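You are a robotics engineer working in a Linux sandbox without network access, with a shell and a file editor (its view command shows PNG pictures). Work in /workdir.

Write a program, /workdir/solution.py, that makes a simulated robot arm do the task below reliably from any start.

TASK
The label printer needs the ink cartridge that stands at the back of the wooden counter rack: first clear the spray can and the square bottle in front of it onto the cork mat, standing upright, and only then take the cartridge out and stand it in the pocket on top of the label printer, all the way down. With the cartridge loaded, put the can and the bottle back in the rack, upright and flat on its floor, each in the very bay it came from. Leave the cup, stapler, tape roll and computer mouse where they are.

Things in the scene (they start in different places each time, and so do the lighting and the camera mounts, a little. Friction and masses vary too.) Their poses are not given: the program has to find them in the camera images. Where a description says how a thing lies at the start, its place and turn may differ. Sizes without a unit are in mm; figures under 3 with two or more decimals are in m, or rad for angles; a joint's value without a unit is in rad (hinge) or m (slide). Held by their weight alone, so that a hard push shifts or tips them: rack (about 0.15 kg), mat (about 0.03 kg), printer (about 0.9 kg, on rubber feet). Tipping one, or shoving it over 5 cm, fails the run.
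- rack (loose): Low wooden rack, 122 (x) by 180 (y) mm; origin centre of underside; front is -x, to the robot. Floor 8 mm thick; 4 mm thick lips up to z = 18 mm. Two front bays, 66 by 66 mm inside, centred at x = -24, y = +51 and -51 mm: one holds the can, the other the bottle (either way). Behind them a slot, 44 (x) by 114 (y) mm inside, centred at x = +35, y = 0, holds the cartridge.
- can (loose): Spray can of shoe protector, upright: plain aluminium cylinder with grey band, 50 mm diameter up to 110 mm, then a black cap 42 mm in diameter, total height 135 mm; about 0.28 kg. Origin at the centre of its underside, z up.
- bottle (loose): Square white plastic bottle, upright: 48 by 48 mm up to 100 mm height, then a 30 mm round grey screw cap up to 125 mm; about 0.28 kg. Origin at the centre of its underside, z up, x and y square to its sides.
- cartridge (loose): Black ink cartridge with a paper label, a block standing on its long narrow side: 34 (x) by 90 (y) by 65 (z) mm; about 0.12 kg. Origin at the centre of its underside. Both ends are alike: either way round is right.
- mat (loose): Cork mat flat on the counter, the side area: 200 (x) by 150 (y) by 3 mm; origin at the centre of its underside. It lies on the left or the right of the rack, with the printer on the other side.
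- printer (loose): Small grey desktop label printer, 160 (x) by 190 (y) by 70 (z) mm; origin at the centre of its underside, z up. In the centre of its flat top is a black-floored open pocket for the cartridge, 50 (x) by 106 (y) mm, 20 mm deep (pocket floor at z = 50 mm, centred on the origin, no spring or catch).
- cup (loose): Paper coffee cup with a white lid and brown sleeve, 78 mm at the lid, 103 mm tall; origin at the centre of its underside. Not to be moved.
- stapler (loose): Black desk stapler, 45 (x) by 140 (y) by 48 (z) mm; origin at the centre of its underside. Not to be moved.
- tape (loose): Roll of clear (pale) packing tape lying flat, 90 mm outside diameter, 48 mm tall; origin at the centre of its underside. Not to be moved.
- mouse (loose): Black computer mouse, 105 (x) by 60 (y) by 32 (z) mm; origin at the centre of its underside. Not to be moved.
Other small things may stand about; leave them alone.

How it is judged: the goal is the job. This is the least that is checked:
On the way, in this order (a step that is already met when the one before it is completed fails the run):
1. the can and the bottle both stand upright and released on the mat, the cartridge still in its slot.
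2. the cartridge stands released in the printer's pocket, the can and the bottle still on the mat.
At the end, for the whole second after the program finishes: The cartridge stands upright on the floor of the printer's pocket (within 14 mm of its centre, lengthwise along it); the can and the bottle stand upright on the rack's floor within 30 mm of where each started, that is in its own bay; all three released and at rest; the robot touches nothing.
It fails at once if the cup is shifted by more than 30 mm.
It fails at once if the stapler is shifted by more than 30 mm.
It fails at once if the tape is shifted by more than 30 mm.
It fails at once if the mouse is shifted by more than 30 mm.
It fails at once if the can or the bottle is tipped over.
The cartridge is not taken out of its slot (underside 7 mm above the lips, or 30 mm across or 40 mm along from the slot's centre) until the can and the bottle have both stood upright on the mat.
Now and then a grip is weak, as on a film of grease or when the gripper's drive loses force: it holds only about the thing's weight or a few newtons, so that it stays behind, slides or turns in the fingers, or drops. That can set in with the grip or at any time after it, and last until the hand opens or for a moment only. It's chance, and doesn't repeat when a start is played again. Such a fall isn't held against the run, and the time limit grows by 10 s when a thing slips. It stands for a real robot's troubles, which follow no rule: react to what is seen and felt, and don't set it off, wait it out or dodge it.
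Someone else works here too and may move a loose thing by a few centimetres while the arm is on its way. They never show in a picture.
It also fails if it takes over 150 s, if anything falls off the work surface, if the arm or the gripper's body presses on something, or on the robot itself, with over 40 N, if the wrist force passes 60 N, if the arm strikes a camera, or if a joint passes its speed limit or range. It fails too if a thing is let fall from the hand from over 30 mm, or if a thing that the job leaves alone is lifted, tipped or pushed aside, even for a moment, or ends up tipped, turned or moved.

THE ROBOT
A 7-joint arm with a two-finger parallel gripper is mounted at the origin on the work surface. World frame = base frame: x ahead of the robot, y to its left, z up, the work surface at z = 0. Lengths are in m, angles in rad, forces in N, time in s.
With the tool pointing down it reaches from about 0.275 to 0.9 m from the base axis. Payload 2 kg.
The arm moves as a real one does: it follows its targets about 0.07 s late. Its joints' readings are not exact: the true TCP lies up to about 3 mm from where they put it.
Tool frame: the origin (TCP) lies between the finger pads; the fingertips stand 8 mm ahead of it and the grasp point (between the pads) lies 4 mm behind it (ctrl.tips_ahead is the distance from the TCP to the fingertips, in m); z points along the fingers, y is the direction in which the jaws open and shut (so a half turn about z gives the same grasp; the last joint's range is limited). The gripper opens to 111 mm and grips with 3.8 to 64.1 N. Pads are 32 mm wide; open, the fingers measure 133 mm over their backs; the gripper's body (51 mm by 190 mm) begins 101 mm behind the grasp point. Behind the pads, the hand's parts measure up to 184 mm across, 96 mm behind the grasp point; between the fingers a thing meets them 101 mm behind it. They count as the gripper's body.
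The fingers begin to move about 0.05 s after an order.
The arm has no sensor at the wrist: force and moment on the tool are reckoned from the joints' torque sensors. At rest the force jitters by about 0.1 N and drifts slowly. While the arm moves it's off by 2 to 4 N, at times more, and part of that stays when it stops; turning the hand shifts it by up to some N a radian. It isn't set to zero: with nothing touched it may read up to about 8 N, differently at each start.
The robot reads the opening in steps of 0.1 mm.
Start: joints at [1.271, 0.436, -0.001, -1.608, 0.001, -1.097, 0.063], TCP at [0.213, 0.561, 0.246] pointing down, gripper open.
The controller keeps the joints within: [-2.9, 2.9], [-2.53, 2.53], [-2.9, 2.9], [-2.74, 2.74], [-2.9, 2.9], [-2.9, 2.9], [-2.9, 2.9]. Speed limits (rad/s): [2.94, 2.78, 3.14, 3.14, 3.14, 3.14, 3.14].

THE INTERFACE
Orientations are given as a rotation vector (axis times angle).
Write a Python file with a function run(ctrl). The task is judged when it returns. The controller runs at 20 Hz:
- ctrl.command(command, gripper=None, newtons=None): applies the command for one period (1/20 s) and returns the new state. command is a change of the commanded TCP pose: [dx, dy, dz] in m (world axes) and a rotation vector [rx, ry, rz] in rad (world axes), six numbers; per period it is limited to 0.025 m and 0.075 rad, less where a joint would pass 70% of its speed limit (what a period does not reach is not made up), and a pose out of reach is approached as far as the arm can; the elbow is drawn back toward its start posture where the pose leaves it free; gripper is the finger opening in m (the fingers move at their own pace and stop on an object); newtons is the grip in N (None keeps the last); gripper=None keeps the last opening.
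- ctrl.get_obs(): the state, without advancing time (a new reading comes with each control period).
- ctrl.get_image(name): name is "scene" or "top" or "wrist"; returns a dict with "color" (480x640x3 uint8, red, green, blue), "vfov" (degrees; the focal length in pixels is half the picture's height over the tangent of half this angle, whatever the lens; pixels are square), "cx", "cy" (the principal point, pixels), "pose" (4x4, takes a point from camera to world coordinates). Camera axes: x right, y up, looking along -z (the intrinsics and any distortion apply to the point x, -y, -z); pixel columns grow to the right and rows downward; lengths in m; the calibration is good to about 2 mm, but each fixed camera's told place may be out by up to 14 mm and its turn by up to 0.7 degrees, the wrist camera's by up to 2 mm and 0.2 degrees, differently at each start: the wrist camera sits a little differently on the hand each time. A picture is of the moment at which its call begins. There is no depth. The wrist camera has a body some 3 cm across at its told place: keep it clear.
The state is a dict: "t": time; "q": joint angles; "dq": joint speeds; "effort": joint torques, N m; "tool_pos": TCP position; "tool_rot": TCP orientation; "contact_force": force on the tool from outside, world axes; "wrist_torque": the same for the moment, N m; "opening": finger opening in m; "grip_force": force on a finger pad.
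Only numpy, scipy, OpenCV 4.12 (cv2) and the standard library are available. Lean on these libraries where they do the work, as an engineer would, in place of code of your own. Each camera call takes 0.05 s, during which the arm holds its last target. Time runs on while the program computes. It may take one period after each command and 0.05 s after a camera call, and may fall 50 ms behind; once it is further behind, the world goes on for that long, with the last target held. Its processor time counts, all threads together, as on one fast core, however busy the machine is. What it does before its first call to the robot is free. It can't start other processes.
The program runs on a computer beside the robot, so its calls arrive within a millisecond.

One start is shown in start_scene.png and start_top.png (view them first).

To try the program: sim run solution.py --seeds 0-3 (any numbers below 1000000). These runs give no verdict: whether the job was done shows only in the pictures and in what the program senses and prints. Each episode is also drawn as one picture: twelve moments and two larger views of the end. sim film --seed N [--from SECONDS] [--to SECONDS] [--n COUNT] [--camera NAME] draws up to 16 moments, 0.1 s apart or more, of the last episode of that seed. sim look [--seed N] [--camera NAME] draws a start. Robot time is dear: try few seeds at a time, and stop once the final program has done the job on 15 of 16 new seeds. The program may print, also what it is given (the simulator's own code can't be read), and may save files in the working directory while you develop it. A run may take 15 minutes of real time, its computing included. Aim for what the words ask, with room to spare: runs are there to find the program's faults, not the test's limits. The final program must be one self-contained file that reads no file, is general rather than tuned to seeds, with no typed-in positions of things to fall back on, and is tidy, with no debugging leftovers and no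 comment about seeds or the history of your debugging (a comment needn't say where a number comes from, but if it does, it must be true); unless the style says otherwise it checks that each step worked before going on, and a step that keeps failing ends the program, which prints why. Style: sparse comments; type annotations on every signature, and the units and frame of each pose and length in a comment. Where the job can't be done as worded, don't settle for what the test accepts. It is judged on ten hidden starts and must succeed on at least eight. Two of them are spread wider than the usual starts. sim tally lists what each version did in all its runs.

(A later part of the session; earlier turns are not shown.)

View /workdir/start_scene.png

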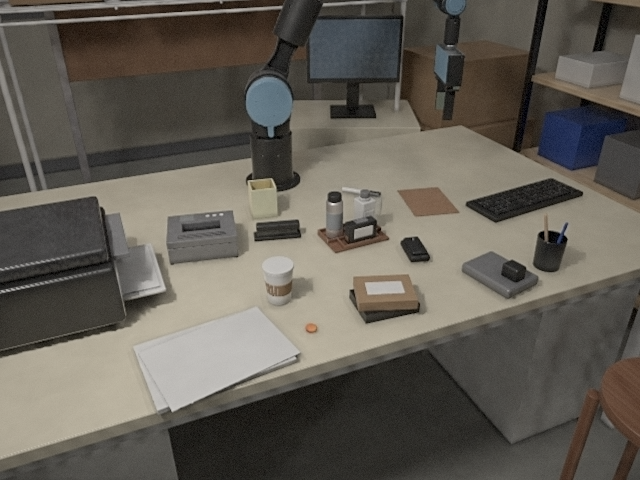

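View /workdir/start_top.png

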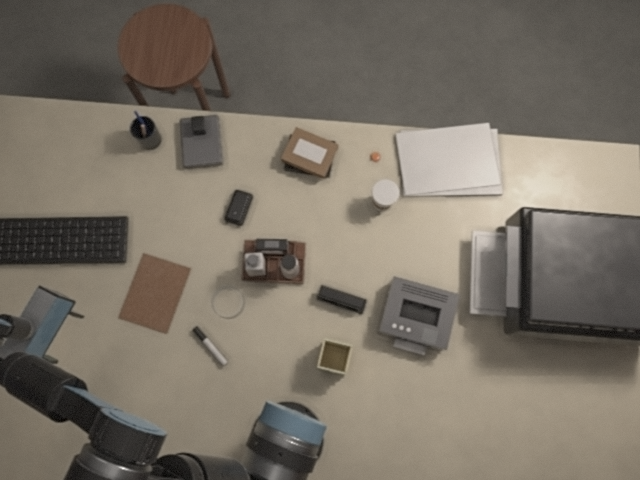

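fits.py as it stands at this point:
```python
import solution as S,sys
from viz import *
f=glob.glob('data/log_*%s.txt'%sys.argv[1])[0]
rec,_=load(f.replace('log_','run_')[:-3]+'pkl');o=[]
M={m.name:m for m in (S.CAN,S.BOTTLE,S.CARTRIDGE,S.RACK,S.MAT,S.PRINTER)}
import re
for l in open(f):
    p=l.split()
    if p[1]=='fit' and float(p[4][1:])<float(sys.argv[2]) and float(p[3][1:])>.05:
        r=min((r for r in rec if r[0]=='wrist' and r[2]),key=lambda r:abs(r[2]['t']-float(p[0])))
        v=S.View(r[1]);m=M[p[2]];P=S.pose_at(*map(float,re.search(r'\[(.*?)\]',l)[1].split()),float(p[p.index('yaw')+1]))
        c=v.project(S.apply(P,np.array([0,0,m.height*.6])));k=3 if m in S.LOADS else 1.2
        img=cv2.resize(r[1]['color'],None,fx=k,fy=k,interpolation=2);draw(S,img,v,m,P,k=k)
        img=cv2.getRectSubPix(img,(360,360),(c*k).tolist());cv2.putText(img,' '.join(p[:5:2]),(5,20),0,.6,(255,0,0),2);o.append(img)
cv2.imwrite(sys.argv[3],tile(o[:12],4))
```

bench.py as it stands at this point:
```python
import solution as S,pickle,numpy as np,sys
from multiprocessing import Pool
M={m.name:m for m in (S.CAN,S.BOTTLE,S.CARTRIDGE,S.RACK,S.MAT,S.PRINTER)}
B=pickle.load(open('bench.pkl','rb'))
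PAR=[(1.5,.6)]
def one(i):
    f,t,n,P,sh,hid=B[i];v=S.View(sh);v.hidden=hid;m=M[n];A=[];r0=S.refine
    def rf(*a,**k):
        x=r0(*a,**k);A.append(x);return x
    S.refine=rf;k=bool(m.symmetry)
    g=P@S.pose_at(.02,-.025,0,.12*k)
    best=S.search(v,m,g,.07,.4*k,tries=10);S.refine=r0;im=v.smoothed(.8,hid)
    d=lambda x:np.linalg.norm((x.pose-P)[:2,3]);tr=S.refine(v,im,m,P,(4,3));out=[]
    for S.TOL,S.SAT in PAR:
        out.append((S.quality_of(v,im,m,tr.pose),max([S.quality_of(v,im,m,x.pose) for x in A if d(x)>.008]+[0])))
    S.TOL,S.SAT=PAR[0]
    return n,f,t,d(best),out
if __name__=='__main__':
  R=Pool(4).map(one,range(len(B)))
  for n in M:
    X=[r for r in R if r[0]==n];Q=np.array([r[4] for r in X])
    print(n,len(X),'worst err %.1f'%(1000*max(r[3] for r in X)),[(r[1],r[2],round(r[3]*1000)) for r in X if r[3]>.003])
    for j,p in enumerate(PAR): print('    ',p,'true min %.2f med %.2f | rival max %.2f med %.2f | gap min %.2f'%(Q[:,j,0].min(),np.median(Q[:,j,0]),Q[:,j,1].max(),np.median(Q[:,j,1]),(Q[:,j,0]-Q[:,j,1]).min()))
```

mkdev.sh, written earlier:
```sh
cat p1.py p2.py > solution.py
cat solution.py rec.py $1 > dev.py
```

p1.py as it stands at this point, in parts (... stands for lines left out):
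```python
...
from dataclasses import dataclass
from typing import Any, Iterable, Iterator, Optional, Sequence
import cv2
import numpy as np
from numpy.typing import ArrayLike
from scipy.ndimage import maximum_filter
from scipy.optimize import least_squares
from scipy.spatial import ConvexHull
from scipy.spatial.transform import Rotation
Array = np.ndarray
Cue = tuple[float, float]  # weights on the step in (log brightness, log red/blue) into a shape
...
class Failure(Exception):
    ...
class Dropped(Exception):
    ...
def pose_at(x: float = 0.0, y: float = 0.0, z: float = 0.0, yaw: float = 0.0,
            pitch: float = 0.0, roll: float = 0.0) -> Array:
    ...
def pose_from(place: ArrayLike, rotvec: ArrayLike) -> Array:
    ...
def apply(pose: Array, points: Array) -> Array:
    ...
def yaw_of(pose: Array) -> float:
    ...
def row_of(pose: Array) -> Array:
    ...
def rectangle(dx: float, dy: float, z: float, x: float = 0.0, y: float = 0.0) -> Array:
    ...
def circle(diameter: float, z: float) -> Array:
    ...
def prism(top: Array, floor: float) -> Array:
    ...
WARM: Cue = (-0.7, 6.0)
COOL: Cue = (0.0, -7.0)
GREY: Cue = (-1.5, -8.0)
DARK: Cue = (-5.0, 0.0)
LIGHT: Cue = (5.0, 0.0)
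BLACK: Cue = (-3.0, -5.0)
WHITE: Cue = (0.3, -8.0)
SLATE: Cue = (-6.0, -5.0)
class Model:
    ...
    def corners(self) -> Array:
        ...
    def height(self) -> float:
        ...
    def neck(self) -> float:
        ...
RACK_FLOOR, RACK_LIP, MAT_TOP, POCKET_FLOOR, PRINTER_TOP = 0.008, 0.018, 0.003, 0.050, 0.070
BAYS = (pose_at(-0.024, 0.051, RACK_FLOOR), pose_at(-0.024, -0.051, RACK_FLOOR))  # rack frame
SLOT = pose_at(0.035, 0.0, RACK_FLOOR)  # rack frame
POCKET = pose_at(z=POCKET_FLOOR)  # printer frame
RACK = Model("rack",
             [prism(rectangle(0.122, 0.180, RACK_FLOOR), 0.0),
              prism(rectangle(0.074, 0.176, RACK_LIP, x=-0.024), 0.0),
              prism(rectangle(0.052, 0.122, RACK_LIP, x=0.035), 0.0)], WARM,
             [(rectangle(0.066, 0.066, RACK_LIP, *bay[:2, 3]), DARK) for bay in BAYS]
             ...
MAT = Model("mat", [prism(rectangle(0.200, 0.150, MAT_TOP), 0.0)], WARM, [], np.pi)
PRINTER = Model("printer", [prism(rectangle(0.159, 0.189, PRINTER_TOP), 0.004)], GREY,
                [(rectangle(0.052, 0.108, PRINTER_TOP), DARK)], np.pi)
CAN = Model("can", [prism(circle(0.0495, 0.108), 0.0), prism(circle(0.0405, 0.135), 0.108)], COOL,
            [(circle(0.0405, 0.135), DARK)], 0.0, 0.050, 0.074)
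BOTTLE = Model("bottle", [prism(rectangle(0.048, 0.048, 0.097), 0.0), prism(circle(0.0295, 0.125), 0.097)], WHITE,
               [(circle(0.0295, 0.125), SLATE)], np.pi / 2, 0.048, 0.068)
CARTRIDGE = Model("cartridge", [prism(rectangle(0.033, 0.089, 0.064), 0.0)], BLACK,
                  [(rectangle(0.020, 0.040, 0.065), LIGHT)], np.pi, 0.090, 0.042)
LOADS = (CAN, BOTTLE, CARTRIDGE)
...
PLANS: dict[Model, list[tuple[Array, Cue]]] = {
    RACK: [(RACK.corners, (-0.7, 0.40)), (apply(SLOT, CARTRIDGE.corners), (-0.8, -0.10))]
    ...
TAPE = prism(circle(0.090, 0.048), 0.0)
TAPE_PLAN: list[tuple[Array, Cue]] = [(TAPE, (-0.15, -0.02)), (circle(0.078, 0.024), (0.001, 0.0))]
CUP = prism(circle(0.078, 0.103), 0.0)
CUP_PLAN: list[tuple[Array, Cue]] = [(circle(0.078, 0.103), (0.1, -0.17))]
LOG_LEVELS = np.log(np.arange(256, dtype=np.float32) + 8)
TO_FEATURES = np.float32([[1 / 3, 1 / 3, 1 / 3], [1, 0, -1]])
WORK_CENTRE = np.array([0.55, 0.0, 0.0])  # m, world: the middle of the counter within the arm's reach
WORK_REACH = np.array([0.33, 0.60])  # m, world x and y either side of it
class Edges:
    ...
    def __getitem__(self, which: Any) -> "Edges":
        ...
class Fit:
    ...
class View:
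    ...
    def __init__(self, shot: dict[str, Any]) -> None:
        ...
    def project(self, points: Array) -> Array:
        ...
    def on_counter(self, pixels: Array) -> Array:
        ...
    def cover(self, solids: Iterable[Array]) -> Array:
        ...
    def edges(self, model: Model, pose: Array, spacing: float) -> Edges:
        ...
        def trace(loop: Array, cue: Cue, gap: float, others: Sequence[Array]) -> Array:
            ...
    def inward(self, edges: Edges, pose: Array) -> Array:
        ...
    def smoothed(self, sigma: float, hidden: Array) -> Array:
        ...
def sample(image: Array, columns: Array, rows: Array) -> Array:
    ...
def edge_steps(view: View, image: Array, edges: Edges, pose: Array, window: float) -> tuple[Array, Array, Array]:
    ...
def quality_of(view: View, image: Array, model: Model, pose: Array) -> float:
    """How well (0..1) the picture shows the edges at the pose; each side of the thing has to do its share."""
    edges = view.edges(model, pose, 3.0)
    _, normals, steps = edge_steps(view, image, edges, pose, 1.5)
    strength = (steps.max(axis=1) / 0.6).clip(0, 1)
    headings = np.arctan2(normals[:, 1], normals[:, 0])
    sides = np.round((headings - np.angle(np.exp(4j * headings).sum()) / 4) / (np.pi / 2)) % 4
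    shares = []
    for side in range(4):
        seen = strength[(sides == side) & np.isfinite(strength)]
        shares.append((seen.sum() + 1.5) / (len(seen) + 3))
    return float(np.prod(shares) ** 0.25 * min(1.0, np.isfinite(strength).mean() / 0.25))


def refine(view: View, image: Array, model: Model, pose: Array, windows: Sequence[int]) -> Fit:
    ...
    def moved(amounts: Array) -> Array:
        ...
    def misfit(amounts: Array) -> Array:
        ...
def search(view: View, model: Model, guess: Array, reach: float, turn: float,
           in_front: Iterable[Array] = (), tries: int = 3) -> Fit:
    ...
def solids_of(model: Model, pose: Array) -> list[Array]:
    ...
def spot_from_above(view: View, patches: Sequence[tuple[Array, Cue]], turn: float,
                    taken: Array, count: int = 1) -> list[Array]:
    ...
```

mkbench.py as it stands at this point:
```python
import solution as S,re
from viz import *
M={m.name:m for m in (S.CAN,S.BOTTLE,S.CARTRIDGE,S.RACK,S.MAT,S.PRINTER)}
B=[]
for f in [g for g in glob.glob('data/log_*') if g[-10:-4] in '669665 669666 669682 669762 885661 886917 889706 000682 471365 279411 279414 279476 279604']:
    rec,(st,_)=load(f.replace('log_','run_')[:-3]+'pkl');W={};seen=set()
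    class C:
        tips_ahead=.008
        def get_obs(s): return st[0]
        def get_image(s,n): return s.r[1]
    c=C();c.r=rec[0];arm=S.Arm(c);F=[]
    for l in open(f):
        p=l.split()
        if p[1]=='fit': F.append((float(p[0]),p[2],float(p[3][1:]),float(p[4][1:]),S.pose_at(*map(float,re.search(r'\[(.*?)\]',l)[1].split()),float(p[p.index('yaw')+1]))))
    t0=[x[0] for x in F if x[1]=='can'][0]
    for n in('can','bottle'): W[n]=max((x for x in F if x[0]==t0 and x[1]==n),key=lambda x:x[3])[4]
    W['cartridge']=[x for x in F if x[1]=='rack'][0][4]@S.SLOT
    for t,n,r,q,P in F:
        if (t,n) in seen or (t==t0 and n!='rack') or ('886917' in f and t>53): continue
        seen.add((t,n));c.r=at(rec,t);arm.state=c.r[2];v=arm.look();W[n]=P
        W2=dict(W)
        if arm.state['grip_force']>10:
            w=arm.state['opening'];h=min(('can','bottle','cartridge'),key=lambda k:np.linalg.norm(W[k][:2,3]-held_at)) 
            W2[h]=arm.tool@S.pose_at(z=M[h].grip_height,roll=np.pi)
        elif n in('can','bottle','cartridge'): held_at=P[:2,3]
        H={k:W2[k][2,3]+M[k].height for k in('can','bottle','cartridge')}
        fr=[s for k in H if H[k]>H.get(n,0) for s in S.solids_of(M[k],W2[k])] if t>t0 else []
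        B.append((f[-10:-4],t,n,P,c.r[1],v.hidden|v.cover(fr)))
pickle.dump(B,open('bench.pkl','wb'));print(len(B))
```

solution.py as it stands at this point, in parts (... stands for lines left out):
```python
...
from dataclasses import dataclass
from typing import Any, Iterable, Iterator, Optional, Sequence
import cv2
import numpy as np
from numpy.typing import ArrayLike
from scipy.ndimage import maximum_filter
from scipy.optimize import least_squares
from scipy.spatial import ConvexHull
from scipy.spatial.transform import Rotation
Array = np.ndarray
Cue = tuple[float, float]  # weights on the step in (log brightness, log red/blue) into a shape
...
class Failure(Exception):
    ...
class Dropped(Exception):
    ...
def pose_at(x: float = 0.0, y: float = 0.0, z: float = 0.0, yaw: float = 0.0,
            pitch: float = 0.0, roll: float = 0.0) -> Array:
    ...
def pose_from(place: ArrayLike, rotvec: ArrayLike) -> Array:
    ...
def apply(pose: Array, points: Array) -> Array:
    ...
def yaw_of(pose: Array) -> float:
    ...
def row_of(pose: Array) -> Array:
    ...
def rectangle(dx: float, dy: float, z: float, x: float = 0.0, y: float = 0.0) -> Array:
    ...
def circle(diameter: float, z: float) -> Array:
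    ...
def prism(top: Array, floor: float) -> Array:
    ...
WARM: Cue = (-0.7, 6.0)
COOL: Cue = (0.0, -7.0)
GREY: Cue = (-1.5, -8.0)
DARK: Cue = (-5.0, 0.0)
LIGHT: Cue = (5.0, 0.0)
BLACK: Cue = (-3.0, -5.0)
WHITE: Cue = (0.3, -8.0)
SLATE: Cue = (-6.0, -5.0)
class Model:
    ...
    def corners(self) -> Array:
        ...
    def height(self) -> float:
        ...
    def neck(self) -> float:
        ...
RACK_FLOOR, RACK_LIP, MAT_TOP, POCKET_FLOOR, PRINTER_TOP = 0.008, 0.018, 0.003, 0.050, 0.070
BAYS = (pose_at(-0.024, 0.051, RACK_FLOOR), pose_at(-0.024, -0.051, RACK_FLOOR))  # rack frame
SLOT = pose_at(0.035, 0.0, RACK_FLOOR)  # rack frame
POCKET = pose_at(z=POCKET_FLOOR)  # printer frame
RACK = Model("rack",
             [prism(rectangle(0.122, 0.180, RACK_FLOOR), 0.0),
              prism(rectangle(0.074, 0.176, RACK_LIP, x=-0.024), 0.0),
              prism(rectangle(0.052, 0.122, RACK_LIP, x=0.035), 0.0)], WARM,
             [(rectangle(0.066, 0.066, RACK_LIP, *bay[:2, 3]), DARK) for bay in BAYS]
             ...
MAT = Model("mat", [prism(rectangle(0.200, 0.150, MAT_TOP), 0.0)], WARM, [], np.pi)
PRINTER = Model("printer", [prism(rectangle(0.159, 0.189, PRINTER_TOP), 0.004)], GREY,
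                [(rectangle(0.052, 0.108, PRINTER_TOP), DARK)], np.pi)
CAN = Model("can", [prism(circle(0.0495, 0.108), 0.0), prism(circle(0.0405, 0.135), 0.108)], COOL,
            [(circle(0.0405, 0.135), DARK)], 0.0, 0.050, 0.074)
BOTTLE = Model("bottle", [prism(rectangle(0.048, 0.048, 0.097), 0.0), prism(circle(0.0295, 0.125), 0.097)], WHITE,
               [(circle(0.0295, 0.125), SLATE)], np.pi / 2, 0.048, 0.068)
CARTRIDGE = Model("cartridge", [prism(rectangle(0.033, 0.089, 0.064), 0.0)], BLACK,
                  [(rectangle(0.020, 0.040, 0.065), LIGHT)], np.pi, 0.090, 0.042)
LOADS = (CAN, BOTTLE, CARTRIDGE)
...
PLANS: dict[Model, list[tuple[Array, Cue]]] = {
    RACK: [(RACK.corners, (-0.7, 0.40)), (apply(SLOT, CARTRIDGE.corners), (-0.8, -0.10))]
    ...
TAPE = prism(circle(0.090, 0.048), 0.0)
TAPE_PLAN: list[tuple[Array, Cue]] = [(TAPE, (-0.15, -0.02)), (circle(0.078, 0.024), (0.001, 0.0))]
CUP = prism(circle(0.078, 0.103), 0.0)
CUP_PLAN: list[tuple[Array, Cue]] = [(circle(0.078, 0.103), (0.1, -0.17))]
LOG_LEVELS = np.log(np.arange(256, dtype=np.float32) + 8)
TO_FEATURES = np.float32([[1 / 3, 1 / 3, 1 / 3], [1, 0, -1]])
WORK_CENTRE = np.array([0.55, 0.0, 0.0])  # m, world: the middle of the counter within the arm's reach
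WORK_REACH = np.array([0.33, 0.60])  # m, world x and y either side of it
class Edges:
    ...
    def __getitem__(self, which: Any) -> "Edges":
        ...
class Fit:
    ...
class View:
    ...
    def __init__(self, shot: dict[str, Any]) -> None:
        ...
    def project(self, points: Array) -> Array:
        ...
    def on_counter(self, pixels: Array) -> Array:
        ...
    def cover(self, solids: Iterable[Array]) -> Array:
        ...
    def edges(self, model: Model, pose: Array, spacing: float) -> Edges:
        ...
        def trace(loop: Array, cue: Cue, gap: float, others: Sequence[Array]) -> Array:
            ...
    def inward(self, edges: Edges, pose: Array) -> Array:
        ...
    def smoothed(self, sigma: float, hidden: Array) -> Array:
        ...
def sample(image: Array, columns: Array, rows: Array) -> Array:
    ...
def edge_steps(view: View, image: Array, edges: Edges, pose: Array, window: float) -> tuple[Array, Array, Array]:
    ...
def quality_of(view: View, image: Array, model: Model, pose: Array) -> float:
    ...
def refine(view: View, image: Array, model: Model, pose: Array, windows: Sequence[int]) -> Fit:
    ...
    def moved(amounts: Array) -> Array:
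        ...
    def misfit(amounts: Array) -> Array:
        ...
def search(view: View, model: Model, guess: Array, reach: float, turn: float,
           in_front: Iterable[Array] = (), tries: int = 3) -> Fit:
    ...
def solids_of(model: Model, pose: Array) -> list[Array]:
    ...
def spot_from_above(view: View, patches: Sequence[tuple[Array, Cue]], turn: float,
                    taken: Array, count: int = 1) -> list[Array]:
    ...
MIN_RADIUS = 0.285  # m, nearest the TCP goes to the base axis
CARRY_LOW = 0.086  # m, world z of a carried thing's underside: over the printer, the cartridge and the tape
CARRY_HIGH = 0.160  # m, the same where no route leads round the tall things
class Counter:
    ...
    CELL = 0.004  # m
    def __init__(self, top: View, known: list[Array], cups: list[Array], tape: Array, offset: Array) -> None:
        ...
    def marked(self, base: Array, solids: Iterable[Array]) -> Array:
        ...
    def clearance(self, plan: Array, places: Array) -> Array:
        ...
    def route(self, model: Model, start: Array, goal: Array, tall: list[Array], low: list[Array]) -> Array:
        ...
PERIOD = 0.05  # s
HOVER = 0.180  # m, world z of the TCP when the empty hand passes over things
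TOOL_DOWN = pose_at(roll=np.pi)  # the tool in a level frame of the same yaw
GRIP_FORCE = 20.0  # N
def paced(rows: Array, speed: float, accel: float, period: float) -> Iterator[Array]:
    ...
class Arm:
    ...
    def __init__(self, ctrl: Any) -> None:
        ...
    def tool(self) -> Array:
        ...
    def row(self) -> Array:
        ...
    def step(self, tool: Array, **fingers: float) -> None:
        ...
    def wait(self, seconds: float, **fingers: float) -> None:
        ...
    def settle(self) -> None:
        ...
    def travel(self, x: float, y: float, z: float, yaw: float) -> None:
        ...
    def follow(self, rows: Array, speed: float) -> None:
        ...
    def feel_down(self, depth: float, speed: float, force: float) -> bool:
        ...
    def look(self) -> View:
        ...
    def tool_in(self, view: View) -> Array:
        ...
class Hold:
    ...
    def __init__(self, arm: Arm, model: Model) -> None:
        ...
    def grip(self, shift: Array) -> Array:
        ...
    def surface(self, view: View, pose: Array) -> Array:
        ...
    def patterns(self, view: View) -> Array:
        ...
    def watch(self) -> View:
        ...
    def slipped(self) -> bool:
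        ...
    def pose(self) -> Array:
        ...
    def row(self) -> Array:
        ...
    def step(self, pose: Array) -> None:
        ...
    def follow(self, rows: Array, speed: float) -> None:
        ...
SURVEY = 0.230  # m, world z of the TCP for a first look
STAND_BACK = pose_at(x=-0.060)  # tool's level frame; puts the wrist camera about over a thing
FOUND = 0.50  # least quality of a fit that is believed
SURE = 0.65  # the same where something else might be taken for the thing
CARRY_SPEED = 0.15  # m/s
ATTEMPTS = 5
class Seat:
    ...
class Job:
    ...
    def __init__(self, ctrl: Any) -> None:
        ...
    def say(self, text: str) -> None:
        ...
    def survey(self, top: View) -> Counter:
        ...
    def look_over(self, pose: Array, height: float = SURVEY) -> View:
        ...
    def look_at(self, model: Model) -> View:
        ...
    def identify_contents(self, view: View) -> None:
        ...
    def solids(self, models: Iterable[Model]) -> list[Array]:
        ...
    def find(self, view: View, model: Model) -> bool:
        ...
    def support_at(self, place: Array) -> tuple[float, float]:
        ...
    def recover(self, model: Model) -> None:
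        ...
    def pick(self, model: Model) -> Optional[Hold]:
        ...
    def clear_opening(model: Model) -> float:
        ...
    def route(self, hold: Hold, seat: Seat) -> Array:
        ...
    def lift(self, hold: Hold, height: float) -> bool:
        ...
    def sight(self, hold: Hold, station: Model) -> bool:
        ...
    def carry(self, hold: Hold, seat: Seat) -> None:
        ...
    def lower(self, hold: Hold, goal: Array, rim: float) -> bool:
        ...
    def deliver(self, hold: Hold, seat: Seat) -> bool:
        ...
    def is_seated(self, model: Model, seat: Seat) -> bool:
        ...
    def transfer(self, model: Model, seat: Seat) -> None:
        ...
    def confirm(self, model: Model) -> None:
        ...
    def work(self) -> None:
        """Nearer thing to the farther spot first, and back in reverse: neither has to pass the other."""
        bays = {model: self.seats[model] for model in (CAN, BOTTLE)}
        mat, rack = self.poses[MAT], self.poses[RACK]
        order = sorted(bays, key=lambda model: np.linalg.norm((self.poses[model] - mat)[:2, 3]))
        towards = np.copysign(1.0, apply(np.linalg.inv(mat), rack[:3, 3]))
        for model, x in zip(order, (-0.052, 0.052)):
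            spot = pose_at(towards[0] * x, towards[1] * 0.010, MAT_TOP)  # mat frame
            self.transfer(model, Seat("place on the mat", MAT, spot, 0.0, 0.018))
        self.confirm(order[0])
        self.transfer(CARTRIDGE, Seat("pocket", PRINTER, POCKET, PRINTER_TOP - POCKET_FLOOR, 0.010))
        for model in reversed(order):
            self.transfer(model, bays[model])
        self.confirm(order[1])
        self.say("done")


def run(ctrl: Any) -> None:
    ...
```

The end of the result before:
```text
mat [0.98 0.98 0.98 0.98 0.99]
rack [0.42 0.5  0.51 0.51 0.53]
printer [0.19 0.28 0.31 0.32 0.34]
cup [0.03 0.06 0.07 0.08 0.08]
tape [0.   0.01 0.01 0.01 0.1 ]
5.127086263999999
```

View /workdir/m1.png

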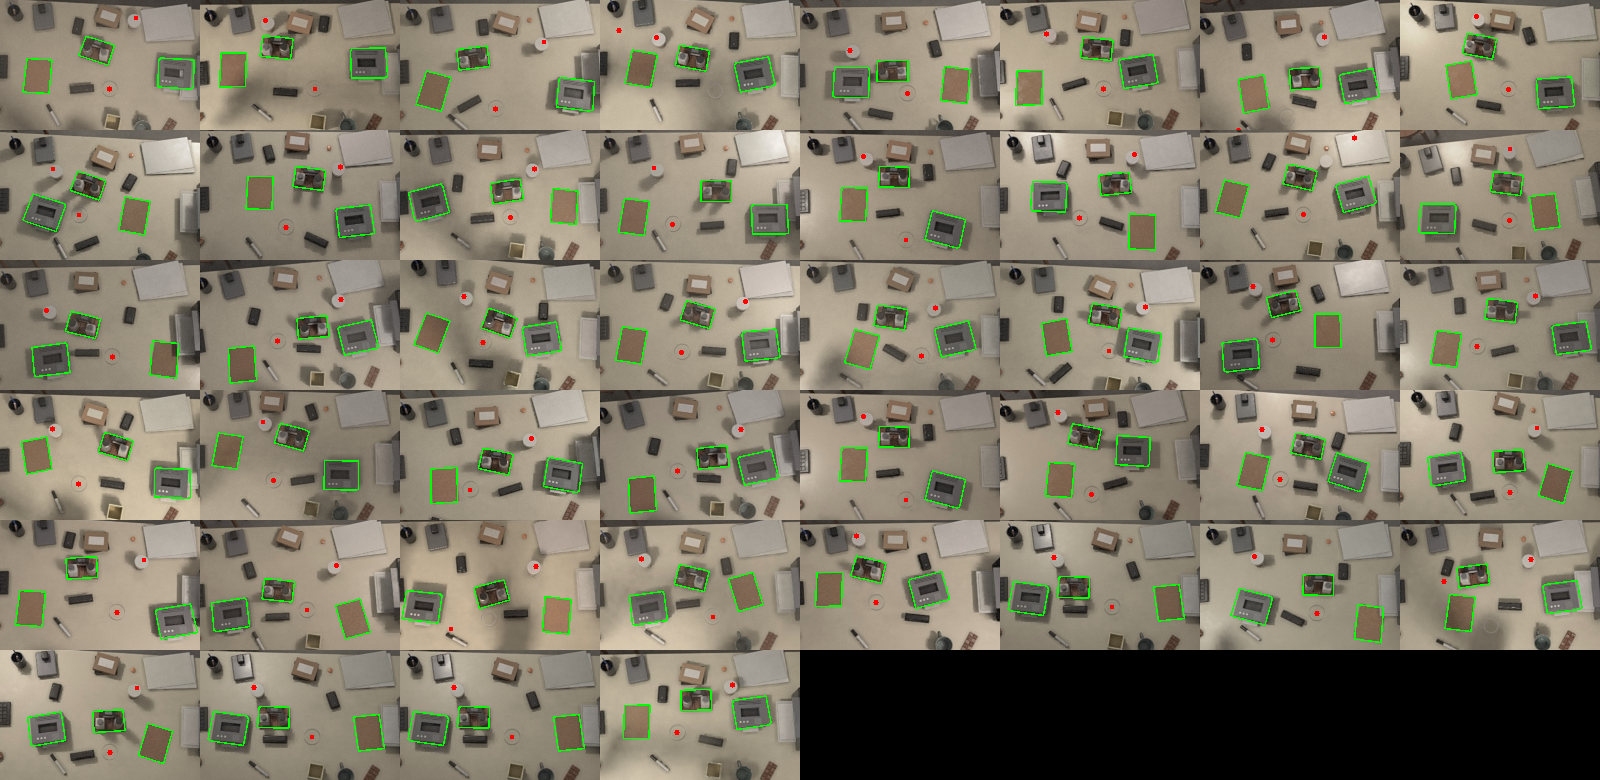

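```bash
cd /workdir; python3 -m pyflakes solution.py; sim run solution.py --seeds 3008,4000-4006 > f1.txt 2>&1; grep -vE "stands in|printed|drawn" f1.txt
```

```text
seed 3008: ran (86.41 s, 8.21 s of it while the program computed)
  peaks (forces smoothed over 0.04 s; joint_speed as a share of its limit): {'wrist_N': 19.73, 'joint_speed': 0.43}; upsets: ['mat was moved 26 mm at 6.3 s']
      85.1 s  done
seed 4000: ran (29.14 s, 5.34 s of it while the program computed)
  peaks (forces smoothed over 0.04 s; joint_speed as a share of its limit): {'wrist_N': 4.51, 'joint_speed': 0.37}; upsets: ['mat was moved 28 mm at 15.6 s']
      18.2 s  no clear view of the mat; stepping back
      21.4 s  no clear view of the mat; stepping back
      24.0 s  no clear view of the mat; stepping back
      26.4 s  no clear view of the mat; stepping back
    stopped: cannot line the bottle up with its place on the mat
seed 4001: ran (77.93 s, 5.08 s of it while the program computed)
  peaks (forces smoothed over 0.04 s; joint_speed as a share of its limit): {'wrist_N': 25.23, 'joint_speed': 0.54}
      76.5 s  done
seed 4002: ran (79.07 s, 4.92 s of it while the program computed)
  peaks (forces smoothed over 0.04 s; joint_speed as a share of its limit): {'wrist_N': 24.67, 'joint_speed': 0.42}; upsets: ['mat was moved 17 mm at 3.5 s']
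      77.7 s  done
seed 4003: ran (77.33 s, 4.08 s of it while the program computed)
  peaks (forces smoothed over 0.04 s; joint_speed as a share of its limit): {'wrist_N': 29.39, 'joint_speed': 0.66}
      76.0 s  done
seed 4004: ran (77.31 s, 4.71 s of it while the program computed)
  peaks (forces smoothed over 0.04 s; joint_speed as a share of its limit): {'wrist_N': 19.55, 'joint_speed': 0.4}; upsets: ['mat was moved 32 mm at 5.8 s']
      76.0 s  done
seed 4005: ran (81.39 s, 5.99 s of it while the program computed)
  peaks (forces smoothed over 0.04 s; joint_speed as a share of its limit): {'wrist_N': 18.46, 'joint_speed': 0.32}
      80.0 s  done
seed 4006: ran (80.33 s, 6.48 s of it while the program computed)
  peaks (forces smoothed over 0.04 s; joint_speed as a share of its limit): {'wrist_N': 19.13, 'joint_speed': 0.35}
      79.0 s  done
8 run
```

```bash
cd /workdir; sim run dev.py --seeds 4000 | head -12; f=$(ls -t data/log_* | head -1); grep -E "fit mat|route" $f | head -40; python3 fits.py ${f: -10:6} .85 m1.png
```

View /workdir/m1.png

```text
seed 4000: ran (31.08 s, 7.28 s of it while the program computed)
  peaks (forces smoothed over 0.04 s; joint_speed as a share of its limit): {'wrist_N': 4.52, 'joint_speed': 0.37}; upsets: ['mat was moved 28 mm at 17.2 s']
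  printed:
    REC data/run_1799227049069118
      19.8 s  no clear view of the mat; stepping back
      22.9 s  no clear view of the mat; stepping back
      25.4 s  no clear view of the mat; stepping back
      28.1 s  no clear view of the mat; stepping back
    stopped: cannot line the bottle up with its place on the mat
seed 4000 drawn, picture: /workdir/pics/film_81_4000.png
1 run
  8.11 fit mat       r0.080 q0.94 [ 0.4732 -0.4035  0.    ] yaw 0.211 d [20.   4.9]
 14.23 route z0.086
 15.19 route z0.086
 18.49 fit mat       r0.012 q0.29 [ 0.464  -0.4088  0.    ] yaw 0.208 d [-9.1 -5.3]
 18.49 fit mat       r0.070 q0.57 [ 0.4689 -0.4317  0.    ] yaw 0.209 d [ -4.3 -28.2]
 18.49 route z0.086
 19.81 fit mat       r0.012 q0.43 [ 0.4683 -0.4318  0.    ] yaw 0.210 d [-0.5 -0.1]
 19.81 fit mat       r0.070 q0.43 [ 0.4683 -0.4318  0.    ] yaw 0.210 d [-0.5 -0.1]
 21.72 fit mat       r0.012 q0.55 [ 0.4684 -0.4309  0.    ] yaw 0.211 d [-0.4  0.8]
 21.72 fit mat       r0.070 q0.55 [ 0.4684 -0.4309  0.    ] yaw 0.211 d [-0.4  0.8]
 21.72 route z0.086
 22.85 fit mat       r0.012 q0.42 [ 0.4684 -0.4315  0.    ] yaw 0.211 d [ 0.  -0.6]
 22.85 fit mat       r0.070 q0.42 [ 0.4684 -0.4315  0.    ] yaw 0.211 d [ 0.  -0.6]
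 24.11 fit mat       r0.012 q0.56 [ 0.4685 -0.4309  0.    ] yaw 0.211 d [0.1 0. ]
 24.11 fit mat       r0.070 q0.56 [ 0.4685 -0.4309  0.    ] yaw 0.211 d [0.1 0. ]
 24.11 route z0.086
 25.40 fit mat       r0.012 q0.41 [ 0.4685 -0.4315  0.    ] yaw 0.210 d [ 0.  -0.6]
 25.40 fit mat       r0.070 q0.41 [ 0.4685 -0.4315  0.    ] yaw 0.210 d [ 0.  -0.6]
 26.66 fit mat       r0.012 q0.55 [ 0.4684 -0.4309  0.    ] yaw 0.210 d [-0.1 -0. ]
 26.66 fit mat       r0.070 q0.55 [ 0.4684 -0.4309  0.    ] yaw 0.210 d [-0.1 -0. ]
 26.66 route z0.086
 28.05 fit mat       r0.012 q0.42 [ 0.4685 -0.4315  0.    ] yaw 0.211 d [ 0.1 -0.6]
 28.05 fit mat       r0.070 q0.42 [ 0.4685 -0.4315  0.    ] yaw 0.211 d [ 0.1 -0.6]
 29.31 fit mat       r0.012 q0.56 [ 0.4685 -0.4309  0.    ] yaw 0.210 d [0.1 0. ]
 29.31 fit mat       r0.070 q0.56 [ 0.4685 -0.4309  0.    ] yaw 0.210 d [0.1 0. ]
 29.31 route z0.086
```

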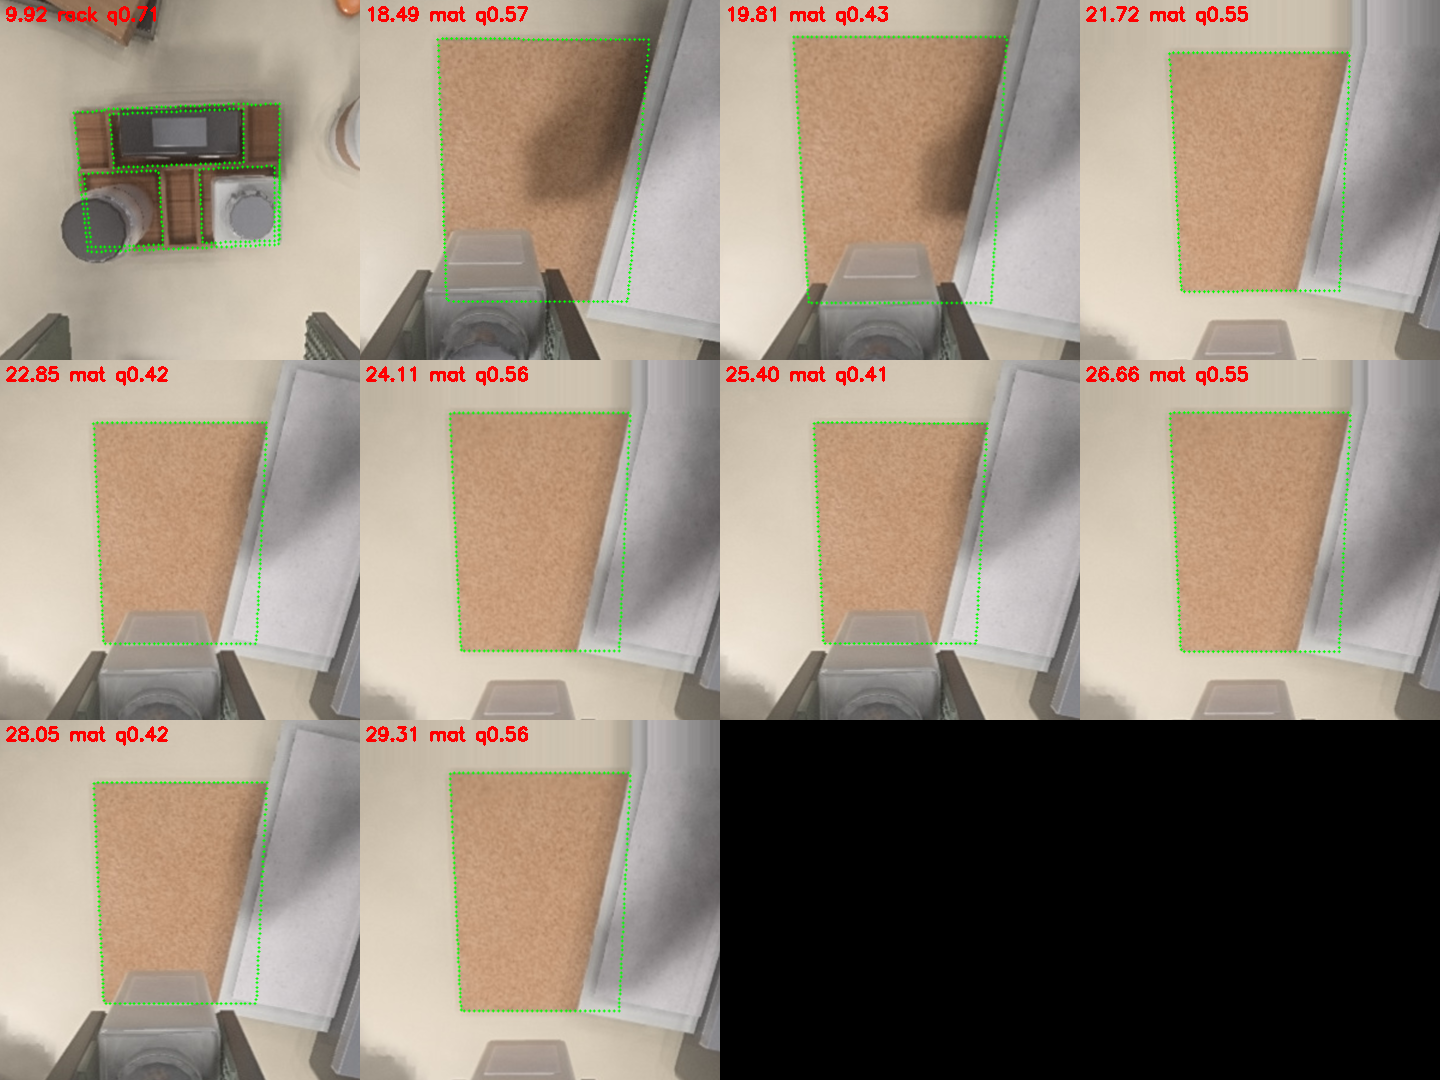

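```bash
cd /workdir; python3 - <<'E'
def R(a,b):
    global s
    assert s.count(a)==1,(a,s.count(a))
    s=s.replace(a,b)
s=open('p1.py').read()
R("each side of the thing has to do its share.","those along and those across both have to.")
R('''    sides = np.round((headings - np.angle(np.exp(4j * headings).sum()) / 4) / (np.pi / 2)) % 4
    shares = []
    for side in range(4):
        seen = strength[(sides == side) & np.isfinite(strength)]
''','''    axes = np.round((headings - np.angle(np.exp(4j * headings).sum()) / 4) / (np.pi / 2)) % 2
    shares = []
    for axis in range(2):
        seen = strength[(axes == axis) & np.isfinite(strength)]
''')
R("np.prod(shares) ** 0.25","np.prod(shares) ** 0.5")
open('p1.py','w').write(s)
s=open('p2.py').read()
R("towards[1] * 0.010","towards[1] * 0.016")
open('p2.py','w').write(s)
E
sh mkdev.sh; sed -i "s/279604'/279604 069118'/" mkbench.py; sed -i "s/if (t,n) in seen or/if (t,n) in seen or (n=='mat' and q<.3) or/" mkbench.py;  python3 mkbench.py;  OMP_NUM_THREADS=1 python3 bench.py;python3 -c "
import solution as S,pickle
for f,t,n,P,sh,h in pickle.load(open('bench.pkl','rb')):
  if n=='mat' and f=='069118': v=S.View(sh);v.hidden=h;print(t,round(S.search(v,S.MAT,P,.07,.3,tries=5).quality,2))"
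```

```text
339
can 51 worst err 0.5 []
     (1.5, 0.6) true min 0.65 med 0.96 | rival max 0.62 med 0.47 | gap min 0.13
bottle 54 worst err 1.6 []
     (1.5, 0.6) true min 0.77 med 0.91 | rival max 0.67 med 0.46 | gap min 0.23
cartridge 27 worst err 3.1 [('886917', 52.79, 3)]
     (1.5, 0.6) true min 0.70 med 0.90 | rival max 0.64 med 0.53 | gap min 0.14
rack 76 worst err 0.4 []
     (1.5, 0.6) true min 0.61 med 0.97 | rival max 0.72 med 0.60 | gap min 0.14
mat 91 worst err 0.6 []
     (1.5, 0.6) true min 0.68 med 0.97 | rival max 0.60 med 0.40 | gap min 0.20
printer 40 worst err 2.0 []
     (1.5, 0.6) true min 0.75 med 0.90 | rival max 0.66 med 0.52 | gap min 0.21
8.11 0.95
18.49 0.71
19.81 0.72
21.72 0.69
22.85 0.68
24.11 0.69
25.4 0.68
26.66 0.69
28.05 0.68
29.31 0.69
```

```bash
cd /workdir; python3 - <<'E'
def R(a,b):
    global s
    assert s.count(a)==1,(a,s.count(a))
    s=s.replace(a,b)
s=open('p1.py').read()
R("those along and those across both have to.","each group of sides has to do its share.")
R('''    axes = np.round((headings - np.angle(np.exp(4j * headings).sum()) / 4) / (np.pi / 2)) % 2
    shares = []
    for axis in range(2):
        seen = strength[(axes == axis) & np.isfinite(strength)]
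''','''    sides = np.round((headings - np.angle(np.exp(4j * headings).sum()) / 4) / (np.pi / 2))
    groups = 4 if model in LOADS else 2  # a station may lie partly under something: opposite sides count as one
    shares = []
    for group in range(groups):
        seen = strength[(sides % groups == group) & np.isfinite(strength)]
''')
R("np.prod(shares) ** 0.5","np.prod(shares) ** (1 / groups)")
open('p1.py','w').write(s)
E
sh mkdev.sh; python3 -m pyflakes solution.py; awk 'length>120{print FNR}' solution.py; sim run solution.py --seeds 4000,5000-5015 > f1.txt 2>&1; grep -vE "stands in|printed|drawn" f1.txt | sed 's/(forces smoothed.*limit)//'; sim tally | tail -2;  python3 -c "
import cv2,numpy as np,glob
o=[]
for s in range(5000,5016):
    I=cv2.imread(glob.glob(f'pics/film_*_{s}.png')[0]);a=np.hstack([I[700:930,130:470],I[800:1030,740:1100]]);cv2.putText(a,str(s),(5,20),0,.6,(0,0,255),2);o.append(a)
for k in (0,1): cv2.imwrite(f'm{k+1}.png',np.vstack([np.hstack(o[i:i+2]) for i in range(8*k,8*k+8,2)]))"
```

View /workdir/m1.png

View /workdir/m2.png

```text
seed 4000: ran (85.37 s, 6.57 s of it while the program computed)
  peaks : {'wrist_N': 16.64, 'joint_speed': 0.37}; upsets: ['mat was moved 28 mm at 16.4 s']
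      83.9 s  done
seed 5000: ran (76.58 s, 4.78 s of it while the program computed)
  peaks : {'wrist_N': 17.77, 'joint_speed': 0.37}; upsets: ['mat was moved 32 mm at 4.5 s']
      75.2 s  done
seed 5001: ran (76.97 s, 5.27 s of it while the program computed)
  peaks : {'wrist_N': 19.25, 'joint_speed': 0.39}
      75.6 s  done
seed 5002: ran (90.85 s, 4.5 s of it while the program computed)
  peaks : {'wrist_N': 24.43, 'joint_speed': 0.36}; upsets: ['mat was moved 31 mm at 6.3 s']
      89.5 s  done
seed 5003: ran (76.16 s, 5.31 s of it while the program computed)
  peaks : {'wrist_N': 16.99, 'joint_speed': 0.29}; upsets: ['mat was moved 25 mm at 5.6 s']
      74.8 s  done
seed 5004: ran (75.44 s, 5.29 s of it while the program computed)
  peaks : {'wrist_N': 27.29, 'joint_speed': 0.42}
      74.0 s  done
seed 5005: ran (86.59 s, 4.99 s of it while the program computed)
  peaks : {'wrist_N': 14.3, 'joint_speed': 0.32}
      85.2 s  done
seed 5006: ran (84.1 s, 6.65 s of it while the program computed)
  peaks : {'wrist_N': 19.6, 'joint_speed': 0.35}
      82.7 s  done
seed 5007: ran (83.67 s, 4.57 s of it while the program computed)
  peaks : {'wrist_N': 15.44, 'joint_speed': 0.34}
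      82.3 s  done
seed 5008: ran (77.88 s, 3.93 s of it while the program computed)
  peaks : {'wrist_N': 19.05, 'joint_speed': 0.42}
      76.4 s  done
seed 5009: ran (83.78 s, 3.48 s of it while the program computed)
  peaks : {'wrist_N': 23.72, 'joint_speed': 0.48}; upsets: ['mat was moved 29 mm at 6.3 s']
      82.4 s  done
seed 5010: ran (75.88 s, 3.93 s of it while the program computed)
  peaks : {'wrist_N': 22.07, 'joint_speed': 0.4}; upsets: ['mat was moved 34 mm at 6.2 s']
      74.5 s  done
seed 5011: ran (80.81 s, 6.16 s of it while the program computed)
  peaks : {'wrist_N': 18.97, 'joint_speed': 0.37}
      79.5 s  done
seed 5012: ran (79.29 s, 6.14 s of it while the program computed)
  peaks : {'wrist_N': 25.37, 'joint_speed': 0.44}
      77.7 s  done
seed 5013: ran (81.35 s, 5.35 s of it while the program computed)
  peaks : {'wrist_N': 18.76, 'joint_speed': 0.35}; upsets: ['mat was moved 25 mm at 15.4 s']
      80.0 s  done
seed 5014: ran (76.58 s, 4.73 s of it while the program computed)
  peaks : {'wrist_N': 22.79, 'joint_speed': 0.37}
      75.2 s  done
seed 5015: ran (78.42 s, 5.62 s of it while the program computed)
  peaks : {'wrist_N': 24.59, 'joint_speed': 0.38}; upsets: ['mat was moved 31 mm at 5.7 s']
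      77.1 s  done
17 run
version 14, dev.py: 1 runs, on seeds 4000; peak wrist force 4 N, highest fall 0 mm, largest shift of a thing to be left alone 474 mm
version 15, solution.py as it stands: 17 runs, on seeds 4000,5000-5015; peak wrist force 27 N, highest fall 0 mm, largest shift of a thing to be left alone 6 mm
```

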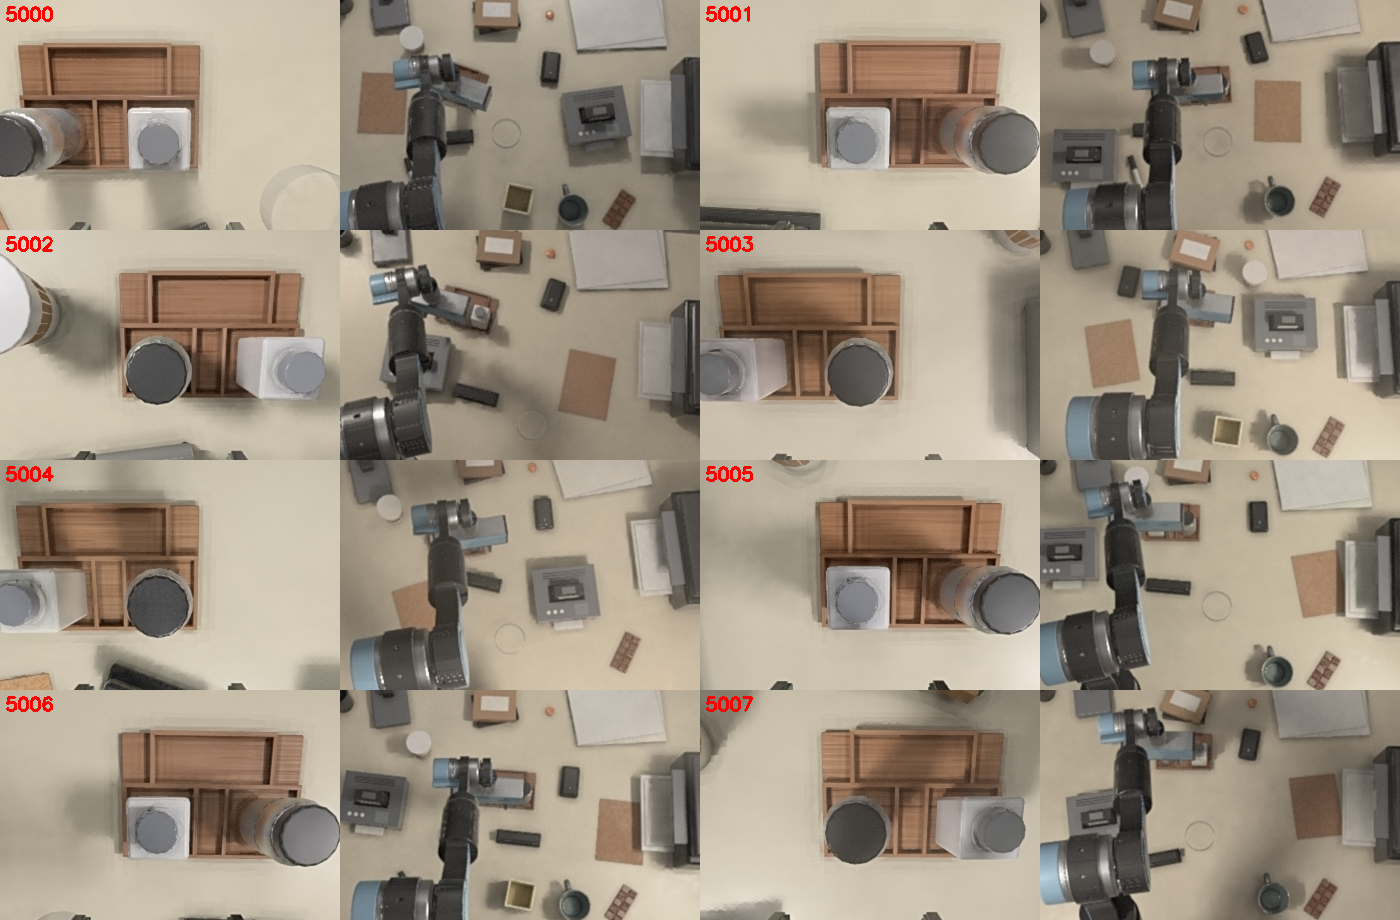

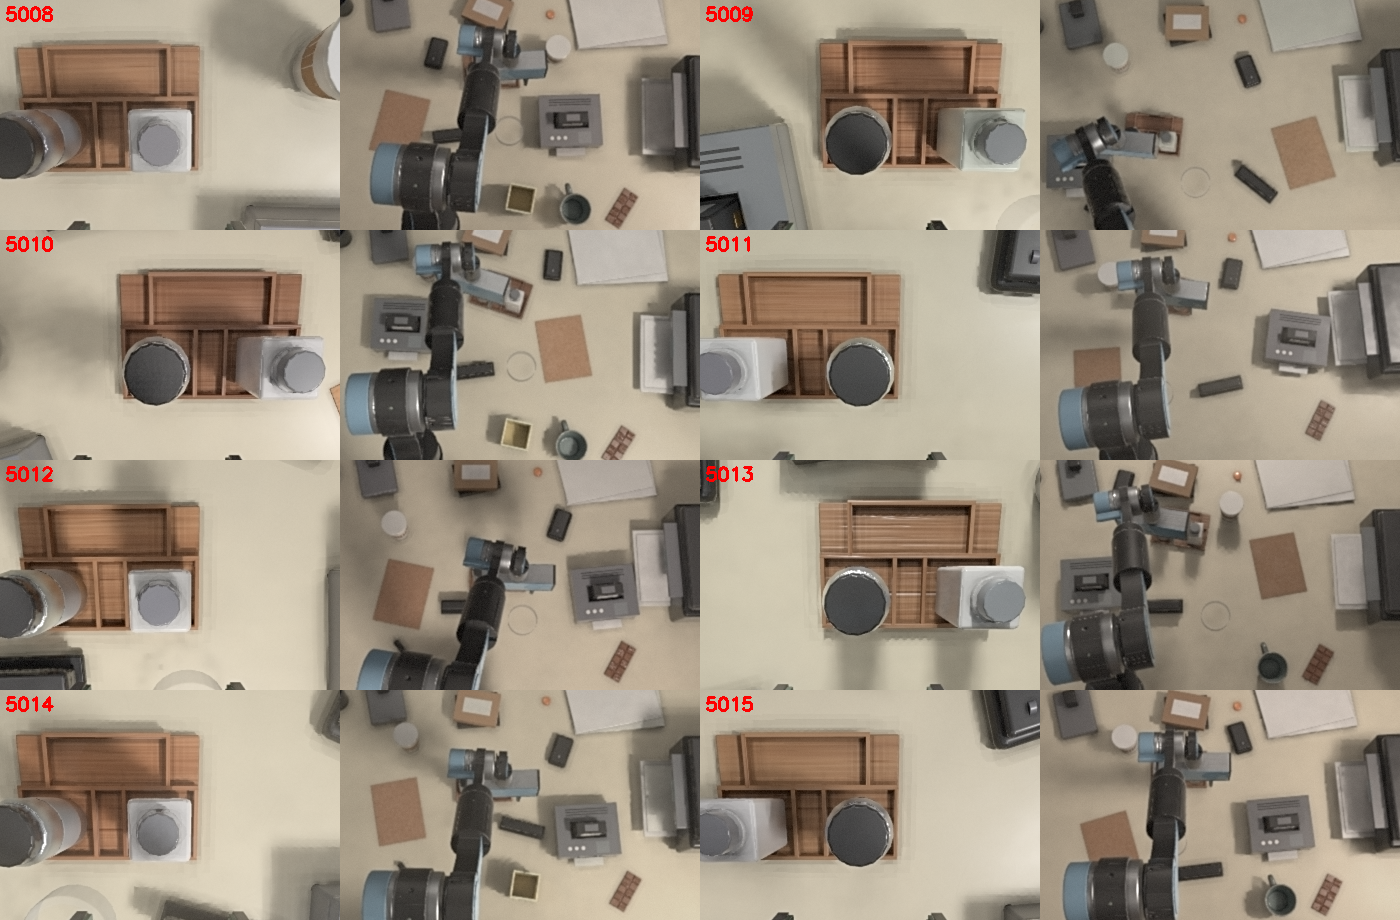

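```bash
cd /workdir; python3 - <<'E'
import ast
t=ast.parse(open('solution.py').read())
print([f.name for f in ast.walk(t) if isinstance(f,ast.FunctionDef) and (f.returns is None or any(a.annotation is None and a.arg!='self' for a in f.args.args))])
E
grep -nE "seed|debug|open\(|print\(|pickle" solution.py; rm -rf data bench.pkl tops.pkl t_sol.py __pycache__; sim tally | tail -1
```

```text
[]
695:        print(f"{self.arm.state['t']:6.1f} s  {text}")
973:        print(f"stopped: {failure}")
version 15, solution.py as it stands: 17 runs, on seeds 4000,5000-5015; peak wrist force 27 N, highest fall 0 mm, largest shift of a thing to be left alone 6 mm
```

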